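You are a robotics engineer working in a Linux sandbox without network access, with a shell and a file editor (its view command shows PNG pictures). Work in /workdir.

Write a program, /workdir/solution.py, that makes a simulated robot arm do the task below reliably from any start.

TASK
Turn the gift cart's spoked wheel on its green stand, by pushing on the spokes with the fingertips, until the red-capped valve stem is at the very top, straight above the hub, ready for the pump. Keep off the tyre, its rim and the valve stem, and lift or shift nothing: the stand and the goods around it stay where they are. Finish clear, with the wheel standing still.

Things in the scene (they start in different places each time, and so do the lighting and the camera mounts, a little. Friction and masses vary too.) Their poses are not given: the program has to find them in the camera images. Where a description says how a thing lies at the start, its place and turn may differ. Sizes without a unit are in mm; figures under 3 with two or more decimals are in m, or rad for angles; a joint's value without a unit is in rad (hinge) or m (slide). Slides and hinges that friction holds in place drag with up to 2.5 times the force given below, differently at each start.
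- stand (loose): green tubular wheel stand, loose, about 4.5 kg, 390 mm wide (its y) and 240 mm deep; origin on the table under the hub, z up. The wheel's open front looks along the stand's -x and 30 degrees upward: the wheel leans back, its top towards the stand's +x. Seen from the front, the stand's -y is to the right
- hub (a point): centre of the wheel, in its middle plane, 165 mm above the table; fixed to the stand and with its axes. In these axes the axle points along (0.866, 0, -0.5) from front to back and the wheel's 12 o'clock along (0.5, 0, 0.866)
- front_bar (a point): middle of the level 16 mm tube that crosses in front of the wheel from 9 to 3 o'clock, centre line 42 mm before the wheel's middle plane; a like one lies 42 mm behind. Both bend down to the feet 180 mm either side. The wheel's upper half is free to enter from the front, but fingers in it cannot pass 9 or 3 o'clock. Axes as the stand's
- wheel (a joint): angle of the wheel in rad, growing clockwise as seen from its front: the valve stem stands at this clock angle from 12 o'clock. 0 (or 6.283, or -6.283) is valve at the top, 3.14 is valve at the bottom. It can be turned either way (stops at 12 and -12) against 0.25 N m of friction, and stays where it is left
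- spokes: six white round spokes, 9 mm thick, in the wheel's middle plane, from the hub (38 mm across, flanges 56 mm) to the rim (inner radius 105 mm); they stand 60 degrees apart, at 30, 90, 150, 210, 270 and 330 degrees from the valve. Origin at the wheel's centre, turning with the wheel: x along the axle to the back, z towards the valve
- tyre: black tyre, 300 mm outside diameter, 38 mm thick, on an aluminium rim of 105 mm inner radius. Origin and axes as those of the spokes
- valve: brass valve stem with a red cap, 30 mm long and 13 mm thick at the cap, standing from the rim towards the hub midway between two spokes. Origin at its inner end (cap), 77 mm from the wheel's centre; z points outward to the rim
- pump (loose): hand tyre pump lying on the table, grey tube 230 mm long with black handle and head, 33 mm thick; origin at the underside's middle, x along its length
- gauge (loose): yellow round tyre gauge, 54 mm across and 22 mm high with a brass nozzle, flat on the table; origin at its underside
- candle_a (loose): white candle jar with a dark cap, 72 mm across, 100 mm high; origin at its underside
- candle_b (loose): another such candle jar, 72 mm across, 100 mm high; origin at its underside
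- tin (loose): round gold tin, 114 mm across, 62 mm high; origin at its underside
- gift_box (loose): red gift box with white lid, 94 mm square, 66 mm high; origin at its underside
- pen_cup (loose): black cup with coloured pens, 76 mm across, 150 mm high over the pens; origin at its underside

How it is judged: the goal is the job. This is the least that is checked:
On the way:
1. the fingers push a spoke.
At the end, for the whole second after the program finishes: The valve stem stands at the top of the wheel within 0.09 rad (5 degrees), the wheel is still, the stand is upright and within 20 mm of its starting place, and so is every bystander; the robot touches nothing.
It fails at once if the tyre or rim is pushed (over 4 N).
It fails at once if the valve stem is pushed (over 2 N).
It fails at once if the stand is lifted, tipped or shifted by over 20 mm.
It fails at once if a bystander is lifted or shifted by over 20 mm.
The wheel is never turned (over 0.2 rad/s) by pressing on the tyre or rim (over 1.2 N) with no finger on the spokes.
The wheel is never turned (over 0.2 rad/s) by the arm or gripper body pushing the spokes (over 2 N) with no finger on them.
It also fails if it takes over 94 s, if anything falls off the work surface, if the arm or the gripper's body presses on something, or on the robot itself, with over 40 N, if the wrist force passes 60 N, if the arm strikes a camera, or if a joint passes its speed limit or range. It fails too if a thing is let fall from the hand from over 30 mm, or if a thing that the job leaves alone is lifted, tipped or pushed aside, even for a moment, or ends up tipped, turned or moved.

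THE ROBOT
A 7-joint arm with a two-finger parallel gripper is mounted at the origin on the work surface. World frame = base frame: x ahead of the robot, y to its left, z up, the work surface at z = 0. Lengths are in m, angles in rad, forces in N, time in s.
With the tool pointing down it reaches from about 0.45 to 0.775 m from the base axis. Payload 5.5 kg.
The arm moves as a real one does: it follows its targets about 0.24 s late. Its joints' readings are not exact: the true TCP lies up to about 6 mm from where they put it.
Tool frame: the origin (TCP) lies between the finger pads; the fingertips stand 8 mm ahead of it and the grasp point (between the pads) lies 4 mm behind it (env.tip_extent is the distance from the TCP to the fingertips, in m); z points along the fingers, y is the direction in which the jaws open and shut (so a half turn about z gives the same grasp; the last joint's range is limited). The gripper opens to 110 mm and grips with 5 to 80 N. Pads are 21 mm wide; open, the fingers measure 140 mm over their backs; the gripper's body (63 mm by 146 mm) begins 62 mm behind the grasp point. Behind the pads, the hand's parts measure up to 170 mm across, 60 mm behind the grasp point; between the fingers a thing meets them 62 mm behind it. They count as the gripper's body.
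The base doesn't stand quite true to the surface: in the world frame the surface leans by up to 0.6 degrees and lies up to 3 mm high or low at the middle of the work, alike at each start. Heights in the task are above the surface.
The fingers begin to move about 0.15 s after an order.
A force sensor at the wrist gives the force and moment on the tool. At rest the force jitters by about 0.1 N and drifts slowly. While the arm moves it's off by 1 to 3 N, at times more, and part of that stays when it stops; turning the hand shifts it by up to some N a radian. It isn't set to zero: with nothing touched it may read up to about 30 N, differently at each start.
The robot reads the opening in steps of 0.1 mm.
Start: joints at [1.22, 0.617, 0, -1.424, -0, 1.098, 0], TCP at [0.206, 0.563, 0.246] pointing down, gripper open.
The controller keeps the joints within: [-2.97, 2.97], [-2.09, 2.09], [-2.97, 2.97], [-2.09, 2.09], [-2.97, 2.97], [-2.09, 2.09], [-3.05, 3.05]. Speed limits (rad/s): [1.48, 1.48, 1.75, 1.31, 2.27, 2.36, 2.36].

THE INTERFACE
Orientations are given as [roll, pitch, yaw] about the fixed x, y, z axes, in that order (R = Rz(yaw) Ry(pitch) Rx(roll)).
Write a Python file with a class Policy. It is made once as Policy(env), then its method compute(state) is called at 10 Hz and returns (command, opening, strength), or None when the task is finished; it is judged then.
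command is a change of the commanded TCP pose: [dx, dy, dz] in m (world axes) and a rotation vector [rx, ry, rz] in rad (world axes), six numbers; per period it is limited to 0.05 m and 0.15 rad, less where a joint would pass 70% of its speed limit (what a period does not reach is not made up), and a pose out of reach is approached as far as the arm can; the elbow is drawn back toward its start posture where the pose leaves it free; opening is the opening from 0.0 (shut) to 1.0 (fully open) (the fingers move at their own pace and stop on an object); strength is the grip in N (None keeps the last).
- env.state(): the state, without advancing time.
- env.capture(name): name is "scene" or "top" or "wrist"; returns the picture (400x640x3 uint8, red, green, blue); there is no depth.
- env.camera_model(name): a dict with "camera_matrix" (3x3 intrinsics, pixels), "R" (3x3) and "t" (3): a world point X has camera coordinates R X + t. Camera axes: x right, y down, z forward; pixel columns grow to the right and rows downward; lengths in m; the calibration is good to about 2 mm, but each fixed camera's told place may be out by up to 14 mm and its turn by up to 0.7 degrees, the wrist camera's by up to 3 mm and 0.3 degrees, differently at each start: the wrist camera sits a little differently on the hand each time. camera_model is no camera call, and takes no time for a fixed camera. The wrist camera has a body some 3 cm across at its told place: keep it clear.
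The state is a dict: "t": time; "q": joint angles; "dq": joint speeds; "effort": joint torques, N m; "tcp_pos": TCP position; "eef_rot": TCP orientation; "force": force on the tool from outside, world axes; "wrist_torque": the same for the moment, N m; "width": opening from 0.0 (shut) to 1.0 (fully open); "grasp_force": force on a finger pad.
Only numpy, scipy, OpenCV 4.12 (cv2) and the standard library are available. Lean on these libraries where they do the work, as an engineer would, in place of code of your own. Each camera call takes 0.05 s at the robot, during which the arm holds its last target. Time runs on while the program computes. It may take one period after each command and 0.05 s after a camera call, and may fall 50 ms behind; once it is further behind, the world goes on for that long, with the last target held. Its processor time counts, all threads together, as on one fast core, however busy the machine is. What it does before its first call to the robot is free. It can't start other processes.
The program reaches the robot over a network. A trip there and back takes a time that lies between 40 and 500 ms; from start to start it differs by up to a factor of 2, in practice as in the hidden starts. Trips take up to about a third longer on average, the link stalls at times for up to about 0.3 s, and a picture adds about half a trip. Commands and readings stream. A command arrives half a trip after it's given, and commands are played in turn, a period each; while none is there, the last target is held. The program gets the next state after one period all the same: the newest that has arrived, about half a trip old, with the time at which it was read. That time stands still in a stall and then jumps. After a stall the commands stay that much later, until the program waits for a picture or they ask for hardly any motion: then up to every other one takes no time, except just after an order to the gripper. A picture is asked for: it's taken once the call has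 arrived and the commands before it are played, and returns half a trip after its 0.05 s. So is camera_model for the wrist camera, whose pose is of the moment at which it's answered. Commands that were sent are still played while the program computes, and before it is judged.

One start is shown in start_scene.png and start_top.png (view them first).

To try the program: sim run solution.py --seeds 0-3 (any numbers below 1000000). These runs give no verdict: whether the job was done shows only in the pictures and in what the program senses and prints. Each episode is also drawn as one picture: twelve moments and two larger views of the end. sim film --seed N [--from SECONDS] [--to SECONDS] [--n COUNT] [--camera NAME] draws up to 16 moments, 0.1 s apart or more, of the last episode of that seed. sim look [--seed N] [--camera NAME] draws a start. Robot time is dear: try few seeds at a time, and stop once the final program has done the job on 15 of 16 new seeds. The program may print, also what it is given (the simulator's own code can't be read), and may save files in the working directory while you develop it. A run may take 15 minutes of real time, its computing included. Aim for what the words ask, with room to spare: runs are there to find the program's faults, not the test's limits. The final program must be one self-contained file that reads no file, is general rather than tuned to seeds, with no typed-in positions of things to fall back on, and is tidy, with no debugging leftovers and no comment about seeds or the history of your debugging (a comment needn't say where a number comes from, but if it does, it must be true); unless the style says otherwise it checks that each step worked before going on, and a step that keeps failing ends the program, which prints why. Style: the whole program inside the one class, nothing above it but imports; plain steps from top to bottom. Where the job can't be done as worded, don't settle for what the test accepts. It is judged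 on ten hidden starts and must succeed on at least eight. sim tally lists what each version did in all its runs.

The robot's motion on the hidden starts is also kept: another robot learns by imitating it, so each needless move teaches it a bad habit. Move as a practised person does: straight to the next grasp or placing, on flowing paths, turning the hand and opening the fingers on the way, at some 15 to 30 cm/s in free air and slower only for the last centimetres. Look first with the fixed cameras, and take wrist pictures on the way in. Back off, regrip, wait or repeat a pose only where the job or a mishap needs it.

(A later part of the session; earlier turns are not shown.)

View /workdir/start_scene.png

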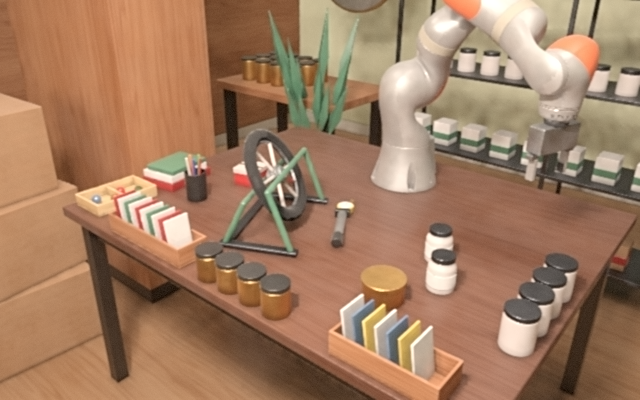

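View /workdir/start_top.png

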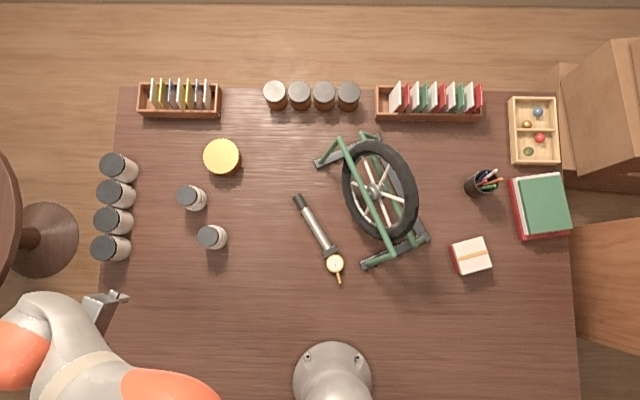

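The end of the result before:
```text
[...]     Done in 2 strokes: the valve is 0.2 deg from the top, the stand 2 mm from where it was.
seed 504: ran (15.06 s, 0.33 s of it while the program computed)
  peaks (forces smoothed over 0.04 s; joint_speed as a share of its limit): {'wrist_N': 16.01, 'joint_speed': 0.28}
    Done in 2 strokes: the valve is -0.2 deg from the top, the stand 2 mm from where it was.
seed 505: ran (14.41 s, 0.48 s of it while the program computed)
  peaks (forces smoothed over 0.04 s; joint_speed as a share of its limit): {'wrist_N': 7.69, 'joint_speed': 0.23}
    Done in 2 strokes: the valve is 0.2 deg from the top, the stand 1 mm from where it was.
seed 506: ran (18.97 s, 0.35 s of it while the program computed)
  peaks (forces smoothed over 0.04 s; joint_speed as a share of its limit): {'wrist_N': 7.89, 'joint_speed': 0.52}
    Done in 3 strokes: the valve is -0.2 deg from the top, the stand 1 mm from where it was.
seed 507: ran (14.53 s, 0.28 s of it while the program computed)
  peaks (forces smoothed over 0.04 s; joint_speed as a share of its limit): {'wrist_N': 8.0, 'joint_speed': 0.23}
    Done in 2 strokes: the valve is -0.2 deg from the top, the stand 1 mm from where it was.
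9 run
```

```bash
cd /workdir; sim run solution.py --seeds 508-515 | grep -v -e drawn -e printed; python3 -c "
import cv2,numpy as np,glob,os
Z=[]
for s in range(500,516):
    I=cv2.imread(max(glob.glob(f'pics/film_*_{s}.png'),key=os.path.getmtime))[675:];z=np.hstack([cv2.resize(I[:,:600],(320,240)),cv2.resize(I[60:330,730:1090],(320,240))]);cv2.putText(z,str(s),(5,230),0,.6,(0,255,255),2);Z.append(z)
cv2.imwrite('dev/o.png',np.vstack([np.hstack((Z+[0*z]*2)[k:k+3]) for k in range(0,18,3)]))"; sim tally | tail -8; sed -n '/# -* motion/,$p' solution.py
```

View /workdir/dev/o.png

```text
seed 508: ran (19.02 s, 0.48 s of it while the program computed)
  peaks (forces smoothed over 0.04 s; joint_speed as a share of its limit): {'wrist_N': 12.27, 'joint_speed': 0.3}
    Done in 3 strokes: the valve is 0.3 deg from the top, the stand 2 mm from where it was.
seed 509: ran (14.04 s, 0.53 s of it while the program computed)
  peaks (forces smoothed over 0.04 s; joint_speed as a share of its limit): {'wrist_N': 13.45, 'joint_speed': 0.25}
    Done in 2 strokes: the valve is -0.1 deg from the top, the stand 1 mm from where it was.
seed 510: ran (19.05 s, 0.45 s of it while the program computed)
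  peaks (forces smoothed over 0.04 s; joint_speed as a share of its limit): {'wrist_N': 14.83, 'joint_speed': 0.45}
    Done in 3 strokes: the valve is 0.4 deg from the top, the stand 1 mm from where it was.
seed 511: ran (18.68 s, 0.53 s of it while the program computed)
  peaks (forces smoothed over 0.04 s; joint_speed as a share of its limit): {'wrist_N': 10.51, 'joint_speed': 0.3}
    Done in 3 strokes: the valve is -0.4 deg from the top, the stand 1 mm from where it was.
seed 512: ran (18.87 s, 0.63 s of it while the program computed)
  peaks (forces smoothed over 0.04 s; joint_speed as a share of its limit): {'wrist_N': 14.24, 'joint_speed': 0.37}
    Done in 3 strokes: the valve is 0.0 deg from the top, the stand 1 mm from where it was.
seed 513: ran (13.96 s, 0.28 s of it while the program computed)
  peaks (forces smoothed over 0.04 s; joint_speed as a share of its limit): {'wrist_N': 11.98, 'joint_speed': 0.54}
    Done in 2 strokes: the valve is 0.4 deg from the top, the stand 1 mm from where it was.
seed 514: ran (18.57 s, 0.54 s of it while the program computed)
  peaks (forces smoothed over 0.04 s; joint_speed as a share of its limit): {'wrist_N': 9.11, 'joint_speed': 0.31}
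    Done in 3 strokes: the valve is 0.2 deg from the top, the stand 2 mm from where it was.
seed 515: ran (18.34 s, 0.52 s of it while the program computed)
  peaks (forces smoothed over 0.04 s; joint_speed as a share of its limit): {'wrist_N': 10.74, 'joint_speed': 0.3}
    Done in 3 strokes: the valve is -0.4 deg from the top, the stand 2 mm from where it was.
8 run
version 5, dev/try.py: 6 runs, on seeds 200-205; peak wrist force 17 N, highest fall 0 mm, largest shift of a thing to be left alone 13 mm
version 6, dev/try.py: 3 runs, on seeds 2,203,205; peak wrist force 18 N, highest fall 0 mm, largest shift of a thing to be left alone 1 mm
version 7, solution.py: 16 runs, on seeds 300-315; peak wrist force 15 N, highest fall 0 mm, largest shift of a thing to be left alone 3 mm
version 8, dev/try.py: 1 runs, on seeds 315; peak wrist force 15 N, highest fall 0 mm, largest shift of a thing to be left alone 2 mm
version 9, dev/guard.py: 1 runs, on seeds 301; peak wrist force 13 N, highest fall 0 mm, largest shift of a thing to be left alone 1 mm
version 10, solution.py: 8 runs, on seeds 400-407; peak wrist force 13 N, highest fall 0 mm, largest shift of a thing to be left alone 1 mm
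version 11, dev/try.py: 1 runs, on seeds 406; peak wrist force 1 N, highest fall 0 mm, largest shift of a thing to be left alone 0 mm
version 12, solution.py as it stands: 17 runs, on seeds 406,500-515; peak wrist force 16 N, highest fall 0 mm, largest shift of a thing to be left alone 2 mm
    # ------------------------------------------------------------------ motion

    def follow(self, path, rots, speed):
        """Commands along a dense path, within the speed limits, easing in and out."""
        rots = np.broadcast_to(rots, (len(path), 3, 3))
        turns = Rotation.from_matrix(rots)
        seconds = np.max([
            np.linalg.norm(np.diff(path, axis=0), axis=1) / np.broadcast_to(speed, len(path))[1:],
            (turns[1:] * turns[:-1].inv()).magnitude() / 1.35,
            np.abs(np.diff(self.joints(path, rots)[:, :4], axis=0)).max(1) / 0.75], axis=0)
        clock = np.r_[0, np.cumsum(seconds + 1e-6)]
        ramp = int(np.clip(np.max(speed) * 22, 3, 6))
        count = int(np.ceil(clock[-1] / 0.1))
        times = np.cumsum(np.convolve(np.full(count, clock[-1] / count), np.full(ramp, 1 / ramp)))
        for index in np.interp(times, clock, np.arange(len(path))):
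            i = min(int(index), len(path) - 2)
            pos = path[i] + (index - i) * (path[i + 1] - path[i])
            rot = self.turning(rots[i], rots[i + 1], [index - i])[0]
            command = np.r_[pos - self.pos, Rotation.from_matrix(rot @ self.rot.T).as_rotvec()]
            self.pos, self.rot = pos, rot
            yield command

    def settle(self):
        """Hold until the tool has all but stopped, so that a picture and the pose read agree."""
        for _ in range(20):
            before = self.state
            yield np.zeros(6)
            moved = np.linalg.norm(self.state["tcp_pos"] - before["tcp_pos"])
            slow = moved < 0.015 * (self.state["t"] - before["t"])
            pos, rot = self.tool_pose()
            if slow and np.linalg.norm(pos - self.pos) < 0.003 and np.abs(rot - self.rot).max() < 0.015:
                return
        self.pos, self.rot = pos, rot   # the arm did not get there: carry on from where it is

    def tool_pose(self):
        return np.array(self.state["tcp_pos"]), Rotation.from_euler("xyz", self.state["eef_rot"]).as_matrix()

    @staticmethod
    def joints(pos, rot):
        """The arm's joint angles for tool poses, with the elbow straight up."""
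        wrist = pos - 0.276 * rot[..., 2] - [0, 0, 0.36]
        reach = np.linalg.norm(wrist, axis=-1)
        bend = np.arccos(np.clip((reach ** 2 - 0.42 ** 2 - 0.4 ** 2) / (2 * 0.42 * 0.4), -1, 1))
        base = np.arctan2(wrist[..., 1], wrist[..., 0])
        shoulder = np.arccos(wrist[..., 2] / reach) - \
            np.arctan2(0.4 * np.sin(bend), 0.42 + 0.4 * np.cos(bend))
        forearm = Rotation.from_euler("ZY", np.c_[base.ravel(), (shoulder + bend).ravel()])
        last = (forearm.inv() * Rotation.from_matrix(rot)).as_euler("ZYZ").reshape(*base.shape, 3)
        return np.concatenate([np.stack([base, shoulder, 0 * base, -bend], -1), last], -1)

    @staticmethod
    def forward(q):
        """Tool poses for rows of joint angles, with the elbow straight up."""
        upper = Rotation.from_euler("ZY", q[:, :2])
        forearm = Rotation.from_euler("ZY", np.c_[q[:, 0], q[:, 1] - q[:, 3]])
        tool = forearm * Rotation.from_euler("ZYZ", q[:, 4:])
        pos = upper.apply([0, 0, 0.42]) + forearm.apply([0, 0, 0.4]) + tool.apply([0, 0, 0.276])
        return pos + [0, 0, 0.36], tool.as_matrix()

    # ------------------------------------------------------------------ vision

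    def find_stand(self):
        """Search the top picture for the green front bar and legs across a dark tyre."""
        camera = self.env.camera_model("top")
        table = self.project(camera, np.mgrid[0.3:0.8:0.02, -0.4:0.4:0.02, 0:1].reshape(3, -1).T)
        bar = np.linspace(*self.BAR_ENDS, 20)
        legs = np.vstack([np.linspace(end, end + [0, -0.16, -0.025], 5) for end in self.BAR_ENDS])
        tyre = self.TYRE_RING * self.radial(np.linspace(-np.pi, np.pi, 24, endpoint=False))
        places = np.mgrid[0.33:0.82:0.016, -0.36:0.36:0.016].reshape(2, -1).T

        for _ in range(3):
            log = np.log(cv2.GaussianBlur(self.env.capture("top"), (0, 0), 0.7) + np.float32(8))
            log -= np.median([self.sample(log[..., c], table) for c in range(3)], axis=1)
            red, green, blue = np.moveaxis(log, 2, 0)   # relative to the table's colour
            tube = np.clip((2 * green - red - blue - 0.16) / 0.13, 0, 1) * \
                np.clip((green - red - 0.13) / 0.08, 0, 1)
            rubber = np.clip((green - red - 0.05) / 0.1, 0, 1) * \
                np.clip((0.15 - log.mean(2)) / 0.2, 0, 1) * (1 - tube)
            tube, rubber = cv2.GaussianBlur(tube, (0, 0), 2), cv2.GaussianBlur(rubber, (0, 0), 2)

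            def match(xy, yaw):
                hub = np.insert(xy, 2, self.HUB_HEIGHT, axis=-1)[..., None, :]
                axes = self.frame([0, 0, 0, yaw, 0, 0])[1]
                on_bar, on_legs, on_tyre = (
                    self.sample(feature, self.project(camera, hub + part @ axes.T)).mean(-1)
                    for feature, part in ((tube, bar), (tube, legs), (rubber, tyre)))
                return (on_bar + 0.5 * on_legs) * on_tyre

            yaws = np.linspace(-np.pi, np.pi, 44, endpoint=False)
            scores = np.array([match(places, yaw) for yaw in yaws])
            peaks = []
            for i in scores.max(1).argsort()[-4:]:   # the back can look much like the front
                peak = self.polish(lambda p: match(p[:2], p[2]), [*places[scores[i].argmax()], yaws[i]],
                                   [0.01, 0.01, 0.08])
                peaks.append((match(peak[:2], peak[2]), *peak))
            score, x, y, yaw = max(peaks)
            if score > 0.15:
                return np.array([x, y, self.HUB_HEIGHT, yaw, 0, 0])
        raise RuntimeError("the stand is not to be seen from above")

    def calibrate_wrist_camera(self):
        """Shift the camera's told place until the open fingers' outlines fit its picture."""
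        told = self.env.camera_model("wrist")
        pos, rot = self.tool_pose()
        self.mount = {"camera_matrix": told["camera_matrix"], "R": told["R"] @ rot,
                      "t": told["R"] @ pos + told["t"]}
        image = cv2.GaussianBlur(self.env.capture("wrist").astype(np.float32), (0, 0), 1.0)
        slope_u, slope_v = cv2.Sobel(image, -1, 1, 0), cv2.Sobel(image, -1, 0, 1)
        inner = 0.055 * self.state["width"]
        x, y, z = self.FINGERS[1]
        outline = np.array([[-x, inner + y, -0.04], [-x, inner + y, z], [-x, inner, z],
                            [x, inner, z], [x, inner, -0.018]])
        edges = []
        for side in (1, -1):
            for ends in zip(outline[:-1] * [1, side, 1], outline[1:] * [1, side, 1]):
                du, dv = np.subtract(*self.project(self.mount, np.array(ends)))
                across = cv2.addWeighted(slope_u, dv, slope_v, -du, 0)
                slope = cv2.transform(np.abs(across), np.ones((1, 3)) / np.hypot(du, dv))
                edges.append((np.sqrt(slope), np.linspace(*ends, 12)[1:-1]))

        def match(shift):
            return sum(self.sample(slope, self.project(self.mount, points - shift[..., None, :])).mean(-1)
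                       for slope, points in edges)

        shifts = np.mgrid[-5:6, -5:6, -5:6].reshape(3, -1).T * 0.001
        shift = self.polish(match, shifts[match(shifts).argmax()], [0.0005] * 3)
        self.mount["t"] = self.mount["t"] - self.mount["R"] @ shift

    def wrist_camera(self):
        self.state = self.env.state()
        pos, rot = self.tool_pose()
        turn = self.mount["R"] @ rot.T
        return {**self.mount, "R": turn, "t": self.mount["t"] - turn @ pos}

    def fit_wheel(self, image, camera, stand):
        """Fit the wheel's outlines to a wrist picture: (stand pose, a gap's clock angle) or None."""
        red, green, blue = cv2.split(cv2.GaussianBlur(image.astype(np.float32), (0, 0), 0.8))
        features = {"tyre": -np.minimum(red, 170), "bar": 3 * (green - red),
                    "spoke": 20 * np.sqrt(blue) + 1.5 * np.minimum(green - red, 0)}
        free = self.not_hand(image.shape)

        def edges(pose, kind, reach):
            """Visible outline points, their normals in the picture, and the best edge near each."""
            hub, axes = self.frame(pose)
            points, outward = self.outline(kind, camera, pose)
            uv = self.project(camera, hub + points @ axes.T)
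            normals = self.project(camera, hub + (points + 1e-4 * outward) @ axes.T) - uv
            normals /= np.linalg.norm(normals, axis=1, keepdims=True)
            lines = uv[:, None] + np.arange(-reach, reach + 0.25, 0.5)[:, None] * normals[:, None]
            drop = self.sample(features[kind], lines - normals[:, None]) - \
                self.sample(features[kind], lines + normals[:, None])
            seen = self.sample(free, lines).min(1) > 0.99
            if kind != "bar":
                seen &= ~self.behind_bar(camera, pose, points, 0.003)
            found = lines[np.arange(len(lines)), drop.argmax(1)]
            return points[seen], normals[seen], found[seen], drop.max(1)[seen]

        def refine(pose, kinds, reach):
            parts = [edges(pose, kind, reach) for kind in kinds]
            points, normals, found, drop = map(np.concatenate, zip(*parts))
            kind_of = np.repeat(kinds, [len(part[0]) for part in parts])
            spin = np.cross(points, [0, 0, 1]) * (kind_of == "spoke")[:, None]

            def pixels_off(p):
                hub, axes = self.frame(p)
                world = hub + (points + (p[6] - pose[6]) * spin) @ axes.T
                return ((self.project(camera, world) - found) * normals).sum(1)

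            def misfit(p):
                off = pixels_off(p)[drop > 6]
                prior = (p - [*stand[:4], 0, 0, pose[6]]) / [0.03, 0.03, 0.02, 0.1, 0.002, 0.002, 0.1]
                return np.r_[off / (1 + (4 * off / reach) ** 2) ** 0.4, prior]

            better = least_squares(misfit, pose, x_scale="jac", max_nfev=4).x
            close = (np.abs(pixels_off(better)) < 1.5) & (drop > 6)
            return better, [close[kind_of == k].sum() / max(30, (kind_of == k).sum()) for k in kinds]

        pose = np.r_[self.find_tyre(red, free, camera, stand), stand[3:], 0]
        for reach in (18, 12, 8, 5):
            pose, _ = refine(pose, ["tyre", "bar"], reach)
        phases = np.linspace(0, self.SECTOR, 40, endpoint=False)
        drops = [edges(np.r_[pose[:6], phase], "spoke", 1)[3].clip(-25, 25) for phase in phases]
        pose[6] = phases[np.argmax([drop.sum() / max(30, len(drop)) for drop in drops])]
        for reach in (4, 3):
            pose, shares = refine(pose, ["tyre", "bar", "spoke"], reach)
        return (pose[:6], pose[6]) if np.all(np.array(shares) > [0.5, 0.3, 0.35]) else None

    def find_tyre(self, red, free, camera, stand):
        """The hub's rough place: slide a dark ring over the picture laid flat at several depths."""
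        hub, axes = self.frame(stand)
        step, half, size = 0.004, 54, 42
        y, x = np.mgrid[-half:half + 1, -half:half + 1] * step
        off_ring = np.abs(np.hypot(*np.mgrid[-size:size + 1, -size:size + 1]) * step - self.TYRE_RING)
        ring = np.select([off_ring < self.TYRE_R, off_ring < self.TYRE_R + 0.012], [-1, 1.5])
        brightness = np.log(red.clip(40, 150))
        options = []
        for depth in np.linspace(-0.036, 0.036, 10):
            uv = self.project(camera, hub + np.stack([x, y, 0 * x + depth], -1) @ axes.T)
            seen, flat = self.sample(free, uv), self.sample(brightness, uv)
            flat = (flat - np.average(flat, weights=seen * (np.hypot(x, y) < 0.17) + 1e-6)) * seen
            match = cv2.matchTemplate(flat.astype(np.float32), ring.astype(np.float32), cv2.TM_CCORR)
            _, score, _, at = cv2.minMaxLoc(match)
            options.append((score, *(np.array(at) + size - half) * step, depth))
        return hub + axes @ max(options)[1:]

    def outline(self, kind, camera, pose):
        """Points on the edges of the spokes, the bar or the tyre, and their outward normals."""
        eye = self.eye(camera, pose)

        def flanks(centres, along, radius):
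            normal = np.cross(along, centres - eye)
            normal /= np.linalg.norm(normal, axis=1, keepdims=True)
            both = np.vstack([normal, -normal])
            return np.vstack([centres, centres]) + radius * both, both

        if kind == "bar":
            return flanks(np.linspace(*self.BAR_ENDS, 50)[3:-3], [1, 0, 0], self.BAR_R)
        if kind == "spoke":
            along = self.radial(np.repeat(pose[6] + self.SECTOR * (np.arange(6) + 0.5), 12))
            return flanks(along * np.tile(np.linspace(0.042, 0.095, 12), 6)[:, None], along, self.SPOKE_R)

        # The tyre has 24 straight pieces. Its inner edge is the seam, where that is in view.
        angles = np.repeat(pose[6] + np.radians(np.arange(7.5, 360, 15)), 4)
        ring, along = self.radial(angles), self.radial(angles + np.pi / 2)
        offset = along * np.tile([-0.011, -0.004, 0.004, 0.011], 24)[:, None]
        centres = self.TYRE_RING * ring + offset
        points, normals = flanks(centres, along, self.TYRE_R)
        seam = self.SEAM[0] * ring + offset + [0, 0, self.SEAM[1]]
        in_view = ((seam - centres) * (eye - seam)).sum(1) > 0
        points[len(seam):][in_view] = seam[in_view]
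        return points, normals

    def valve_score(self, image, camera, stand, gaps):
        """How much each gap looks like a lone red cap on a brass stem, 0 to 1; NaN if hidden."""
        hub, axes = self.frame(stand)
        red, green, blue = cv2.split(np.log(image + np.float32(20)))
        redness = np.clip((red - green - np.abs(green - blue) - 0.15) / 0.3, 0, 1)
        yellowish = (red > green) & (red - green < 1.3 * (green - blue))
        brass = np.clip((green - blue - 0.1) / 0.15, 0, 1) * yellowish
        free = self.not_hand(image.shape)

        def patch(feature, radii, sides):
            grid = np.meshgrid(np.linspace(*radii, 7), np.linspace(*sides, 5))
            along, across = np.reshape(grid, (2, -1, 1, 1))
            points = along * self.radial(gaps) + across * self.radial(gaps + np.pi / 2)
            uv = self.project(camera, hub + points @ axes.T)
            seen = self.sample(free, uv) * ~self.behind_bar(camera, stand, points, 0.001)
            mean = (self.sample(feature, uv) * seen).sum(0) / (seen.sum(0) + 1e-6)
            return np.where(seen.mean(0) > 0.25, mean, np.nan)

        cap = patch(redness, (0.078, 0.091), (-0.004, 0.004))
        stem = np.nan_to_num(patch(brass, (0.097, 0.102), (-0.002, 0.002)), nan=0.4)
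        around = np.nan_to_num([patch(redness, (0.074, 0.091), (0.009, 0.014)),
                                patch(redness, (0.074, 0.091), (-0.014, -0.009)),
                                patch(redness, (0.063, 0.07), (-0.004, 0.004))]).max(0)
        return cap * (1 - 0.5 * around) * np.minimum(1, 0.3 + stem)

    def not_hand(self, shape):
        """1 where the wrist picture is not covered by the shut fingers or the gripper's body."""
        free = np.ones(shape[:2], np.float32)
        margin = np.array([[-0.002], [0.002]])
        for box in (self.FINGERS + margin, self.BODY * [0.85, 1.5, 1]):
            corners = np.array(list(itertools.product(*box.T)))
            corners[:, 2] = np.maximum(corners[:, 2], -0.1)   # only what lies ahead of the camera
            cv2.fillConvexPoly(free, cv2.convexHull(self.project(self.mount, corners).astype(np.int32)), 0)
        return free

    def behind_bar(self, camera, pose, points, margin):
        """Which points of the wheel the front bar hides, or comes within margin of hiding."""
        eye = self.eye(camera, pose)
        normal = np.cross([1, 0, 0], points - eye)
        distance = np.abs(normal @ (self.BAR_ENDS[0] - eye)) / np.linalg.norm(normal, axis=-1)
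        return distance < self.BAR_R + margin

    def eye(self, camera, pose):
        """The camera's place in the wheel frame."""
        hub, axes = self.frame(pose)
        return (-camera["R"].T @ camera["t"] - hub) @ axes

    # ------------------------------------------------------------------ small helpers

    def frame(self, stand):
        """The wheel frame's origin and axes in the world."""
        return np.asarray(stand[:3]), Rotation.from_euler("ZYX", stand[3:6]).as_matrix() @ self.WHEEL_AXES

    @staticmethod
    def radial(angle):
        return np.stack([np.sin(angle), np.cos(angle), np.zeros_like(angle)], -1)

    @staticmethod
    def wrap(angle):
        return (angle + np.pi) % (2 * np.pi) - np.pi

    @staticmethod
    def curve(start, corner, end, count):
        u = np.linspace(0, 1, count)[:, None]
        return (1 - u) ** 2 * start + 2 * u * (1 - u) * corner + u ** 2 * end

    @staticmethod
    def turning(first, last, shares):
        whole = Rotation.from_matrix(last @ first.T).as_rotvec()
        return Rotation.from_rotvec(np.outer(shares, whole)).as_matrix() @ first

    @staticmethod
    def project(camera, points):
        pixels = (points @ camera["R"].T + camera["t"]) @ camera["camera_matrix"].T
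        return pixels[..., :2] / pixels[..., 2:]

    @staticmethod
    def sample(feature, uv):
        grid = uv.reshape(-1, uv.shape[-2], 2).astype(np.float32)
        return cv2.remap(feature, grid, None, cv2.INTER_LINEAR).reshape(uv.shape[:-1])

    @staticmethod
    def polish(score, start, steps):
        """The nearby maximum of a score."""
        simplex = np.vstack([start, start + np.diag(steps)])
        options = {"initial_simplex": simplex, "xatol": min(steps) / 10, "fatol": np.inf}
        return minimize(lambda p: -score(p), start, method="Nelder-Mead", options=options).x
```

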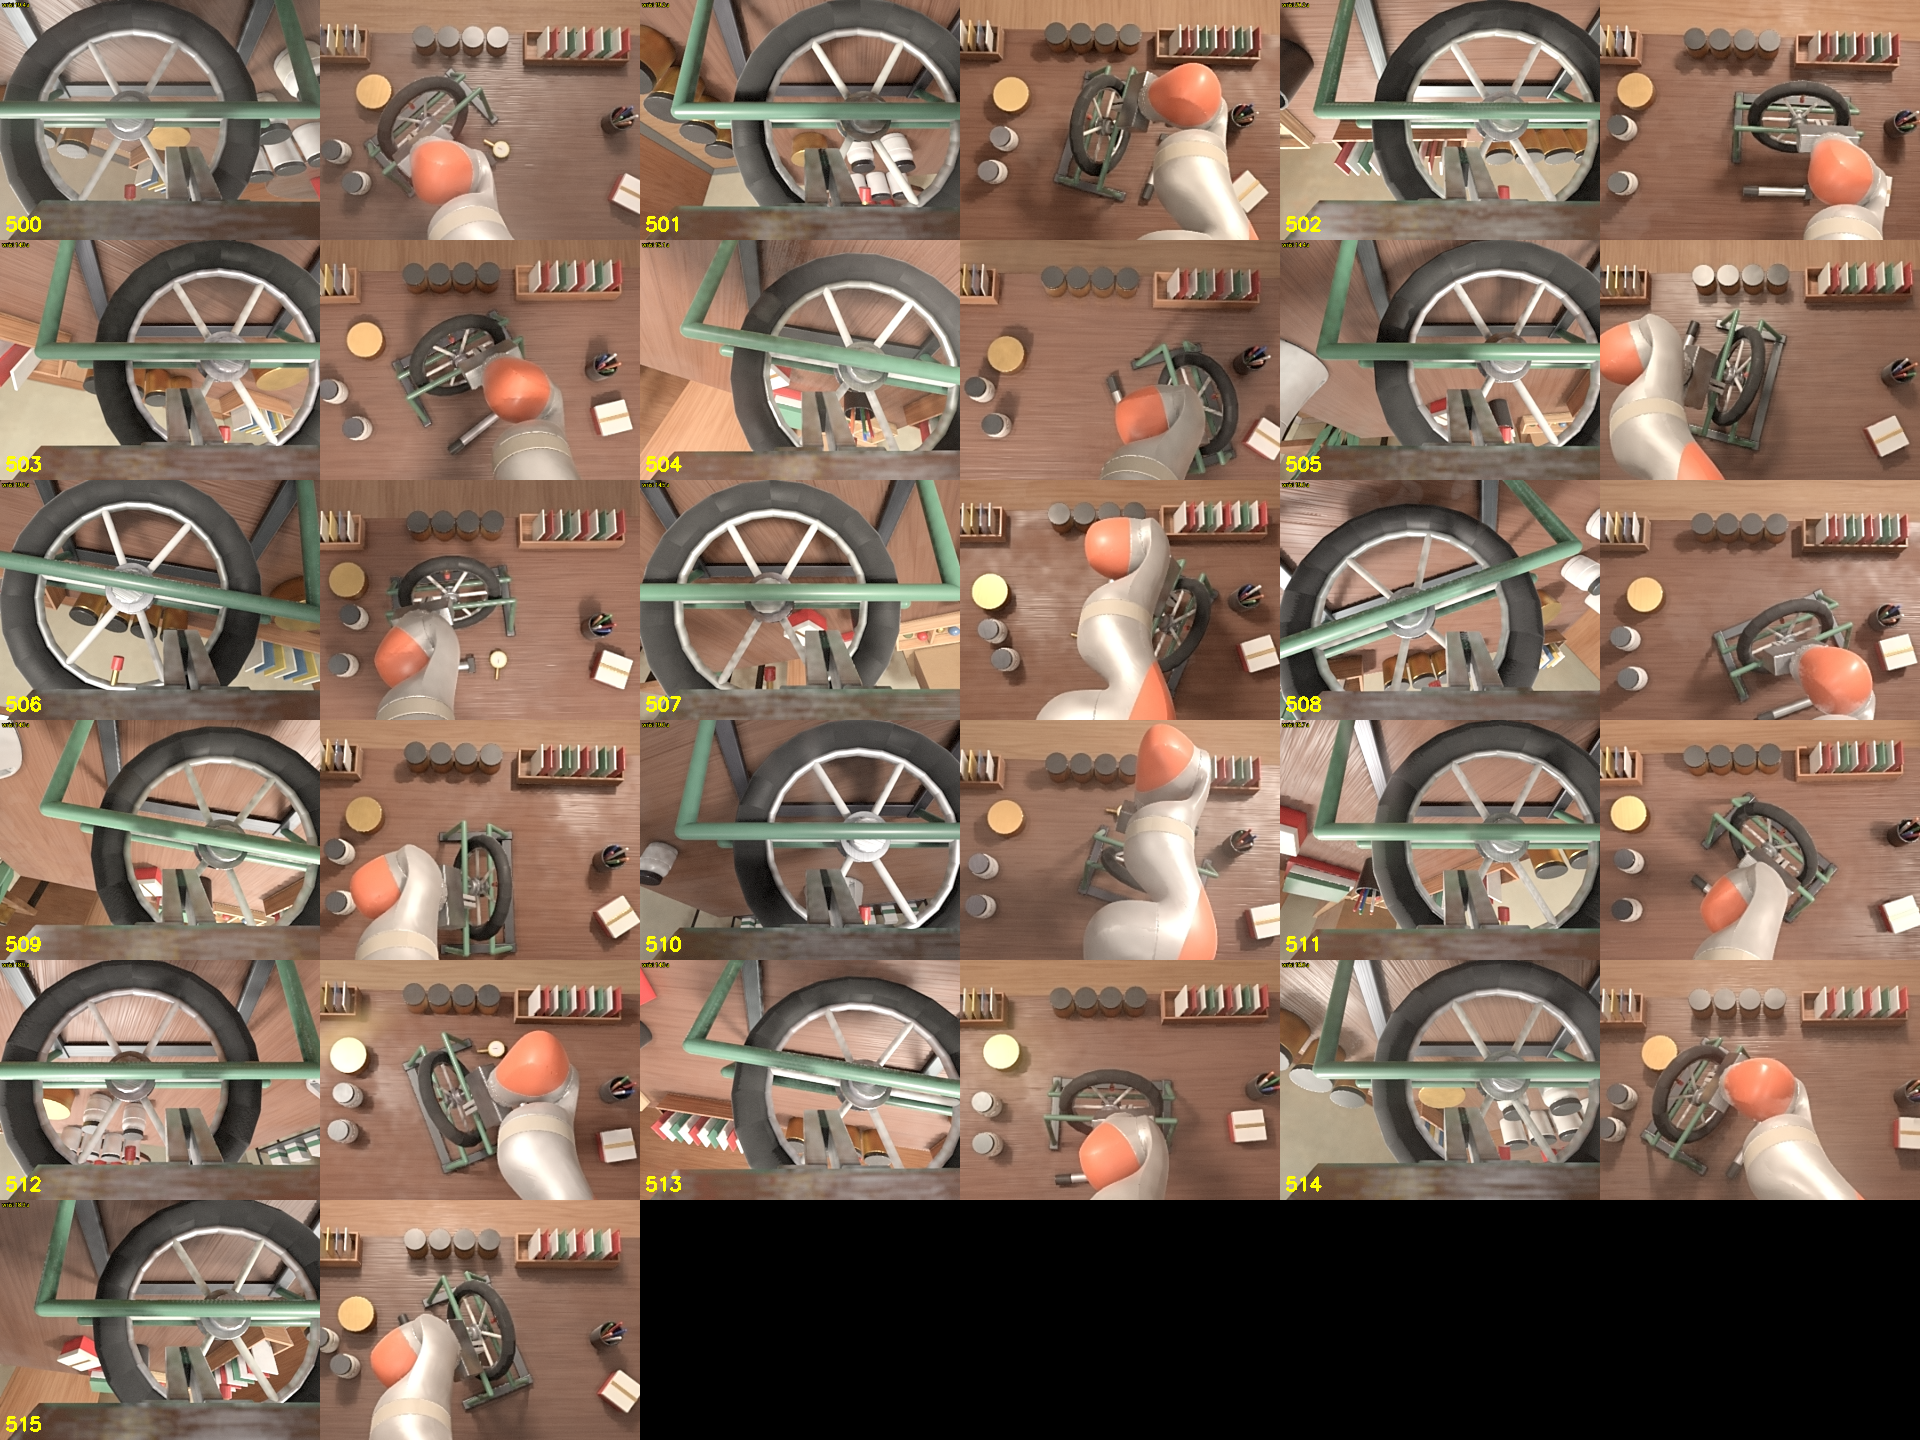

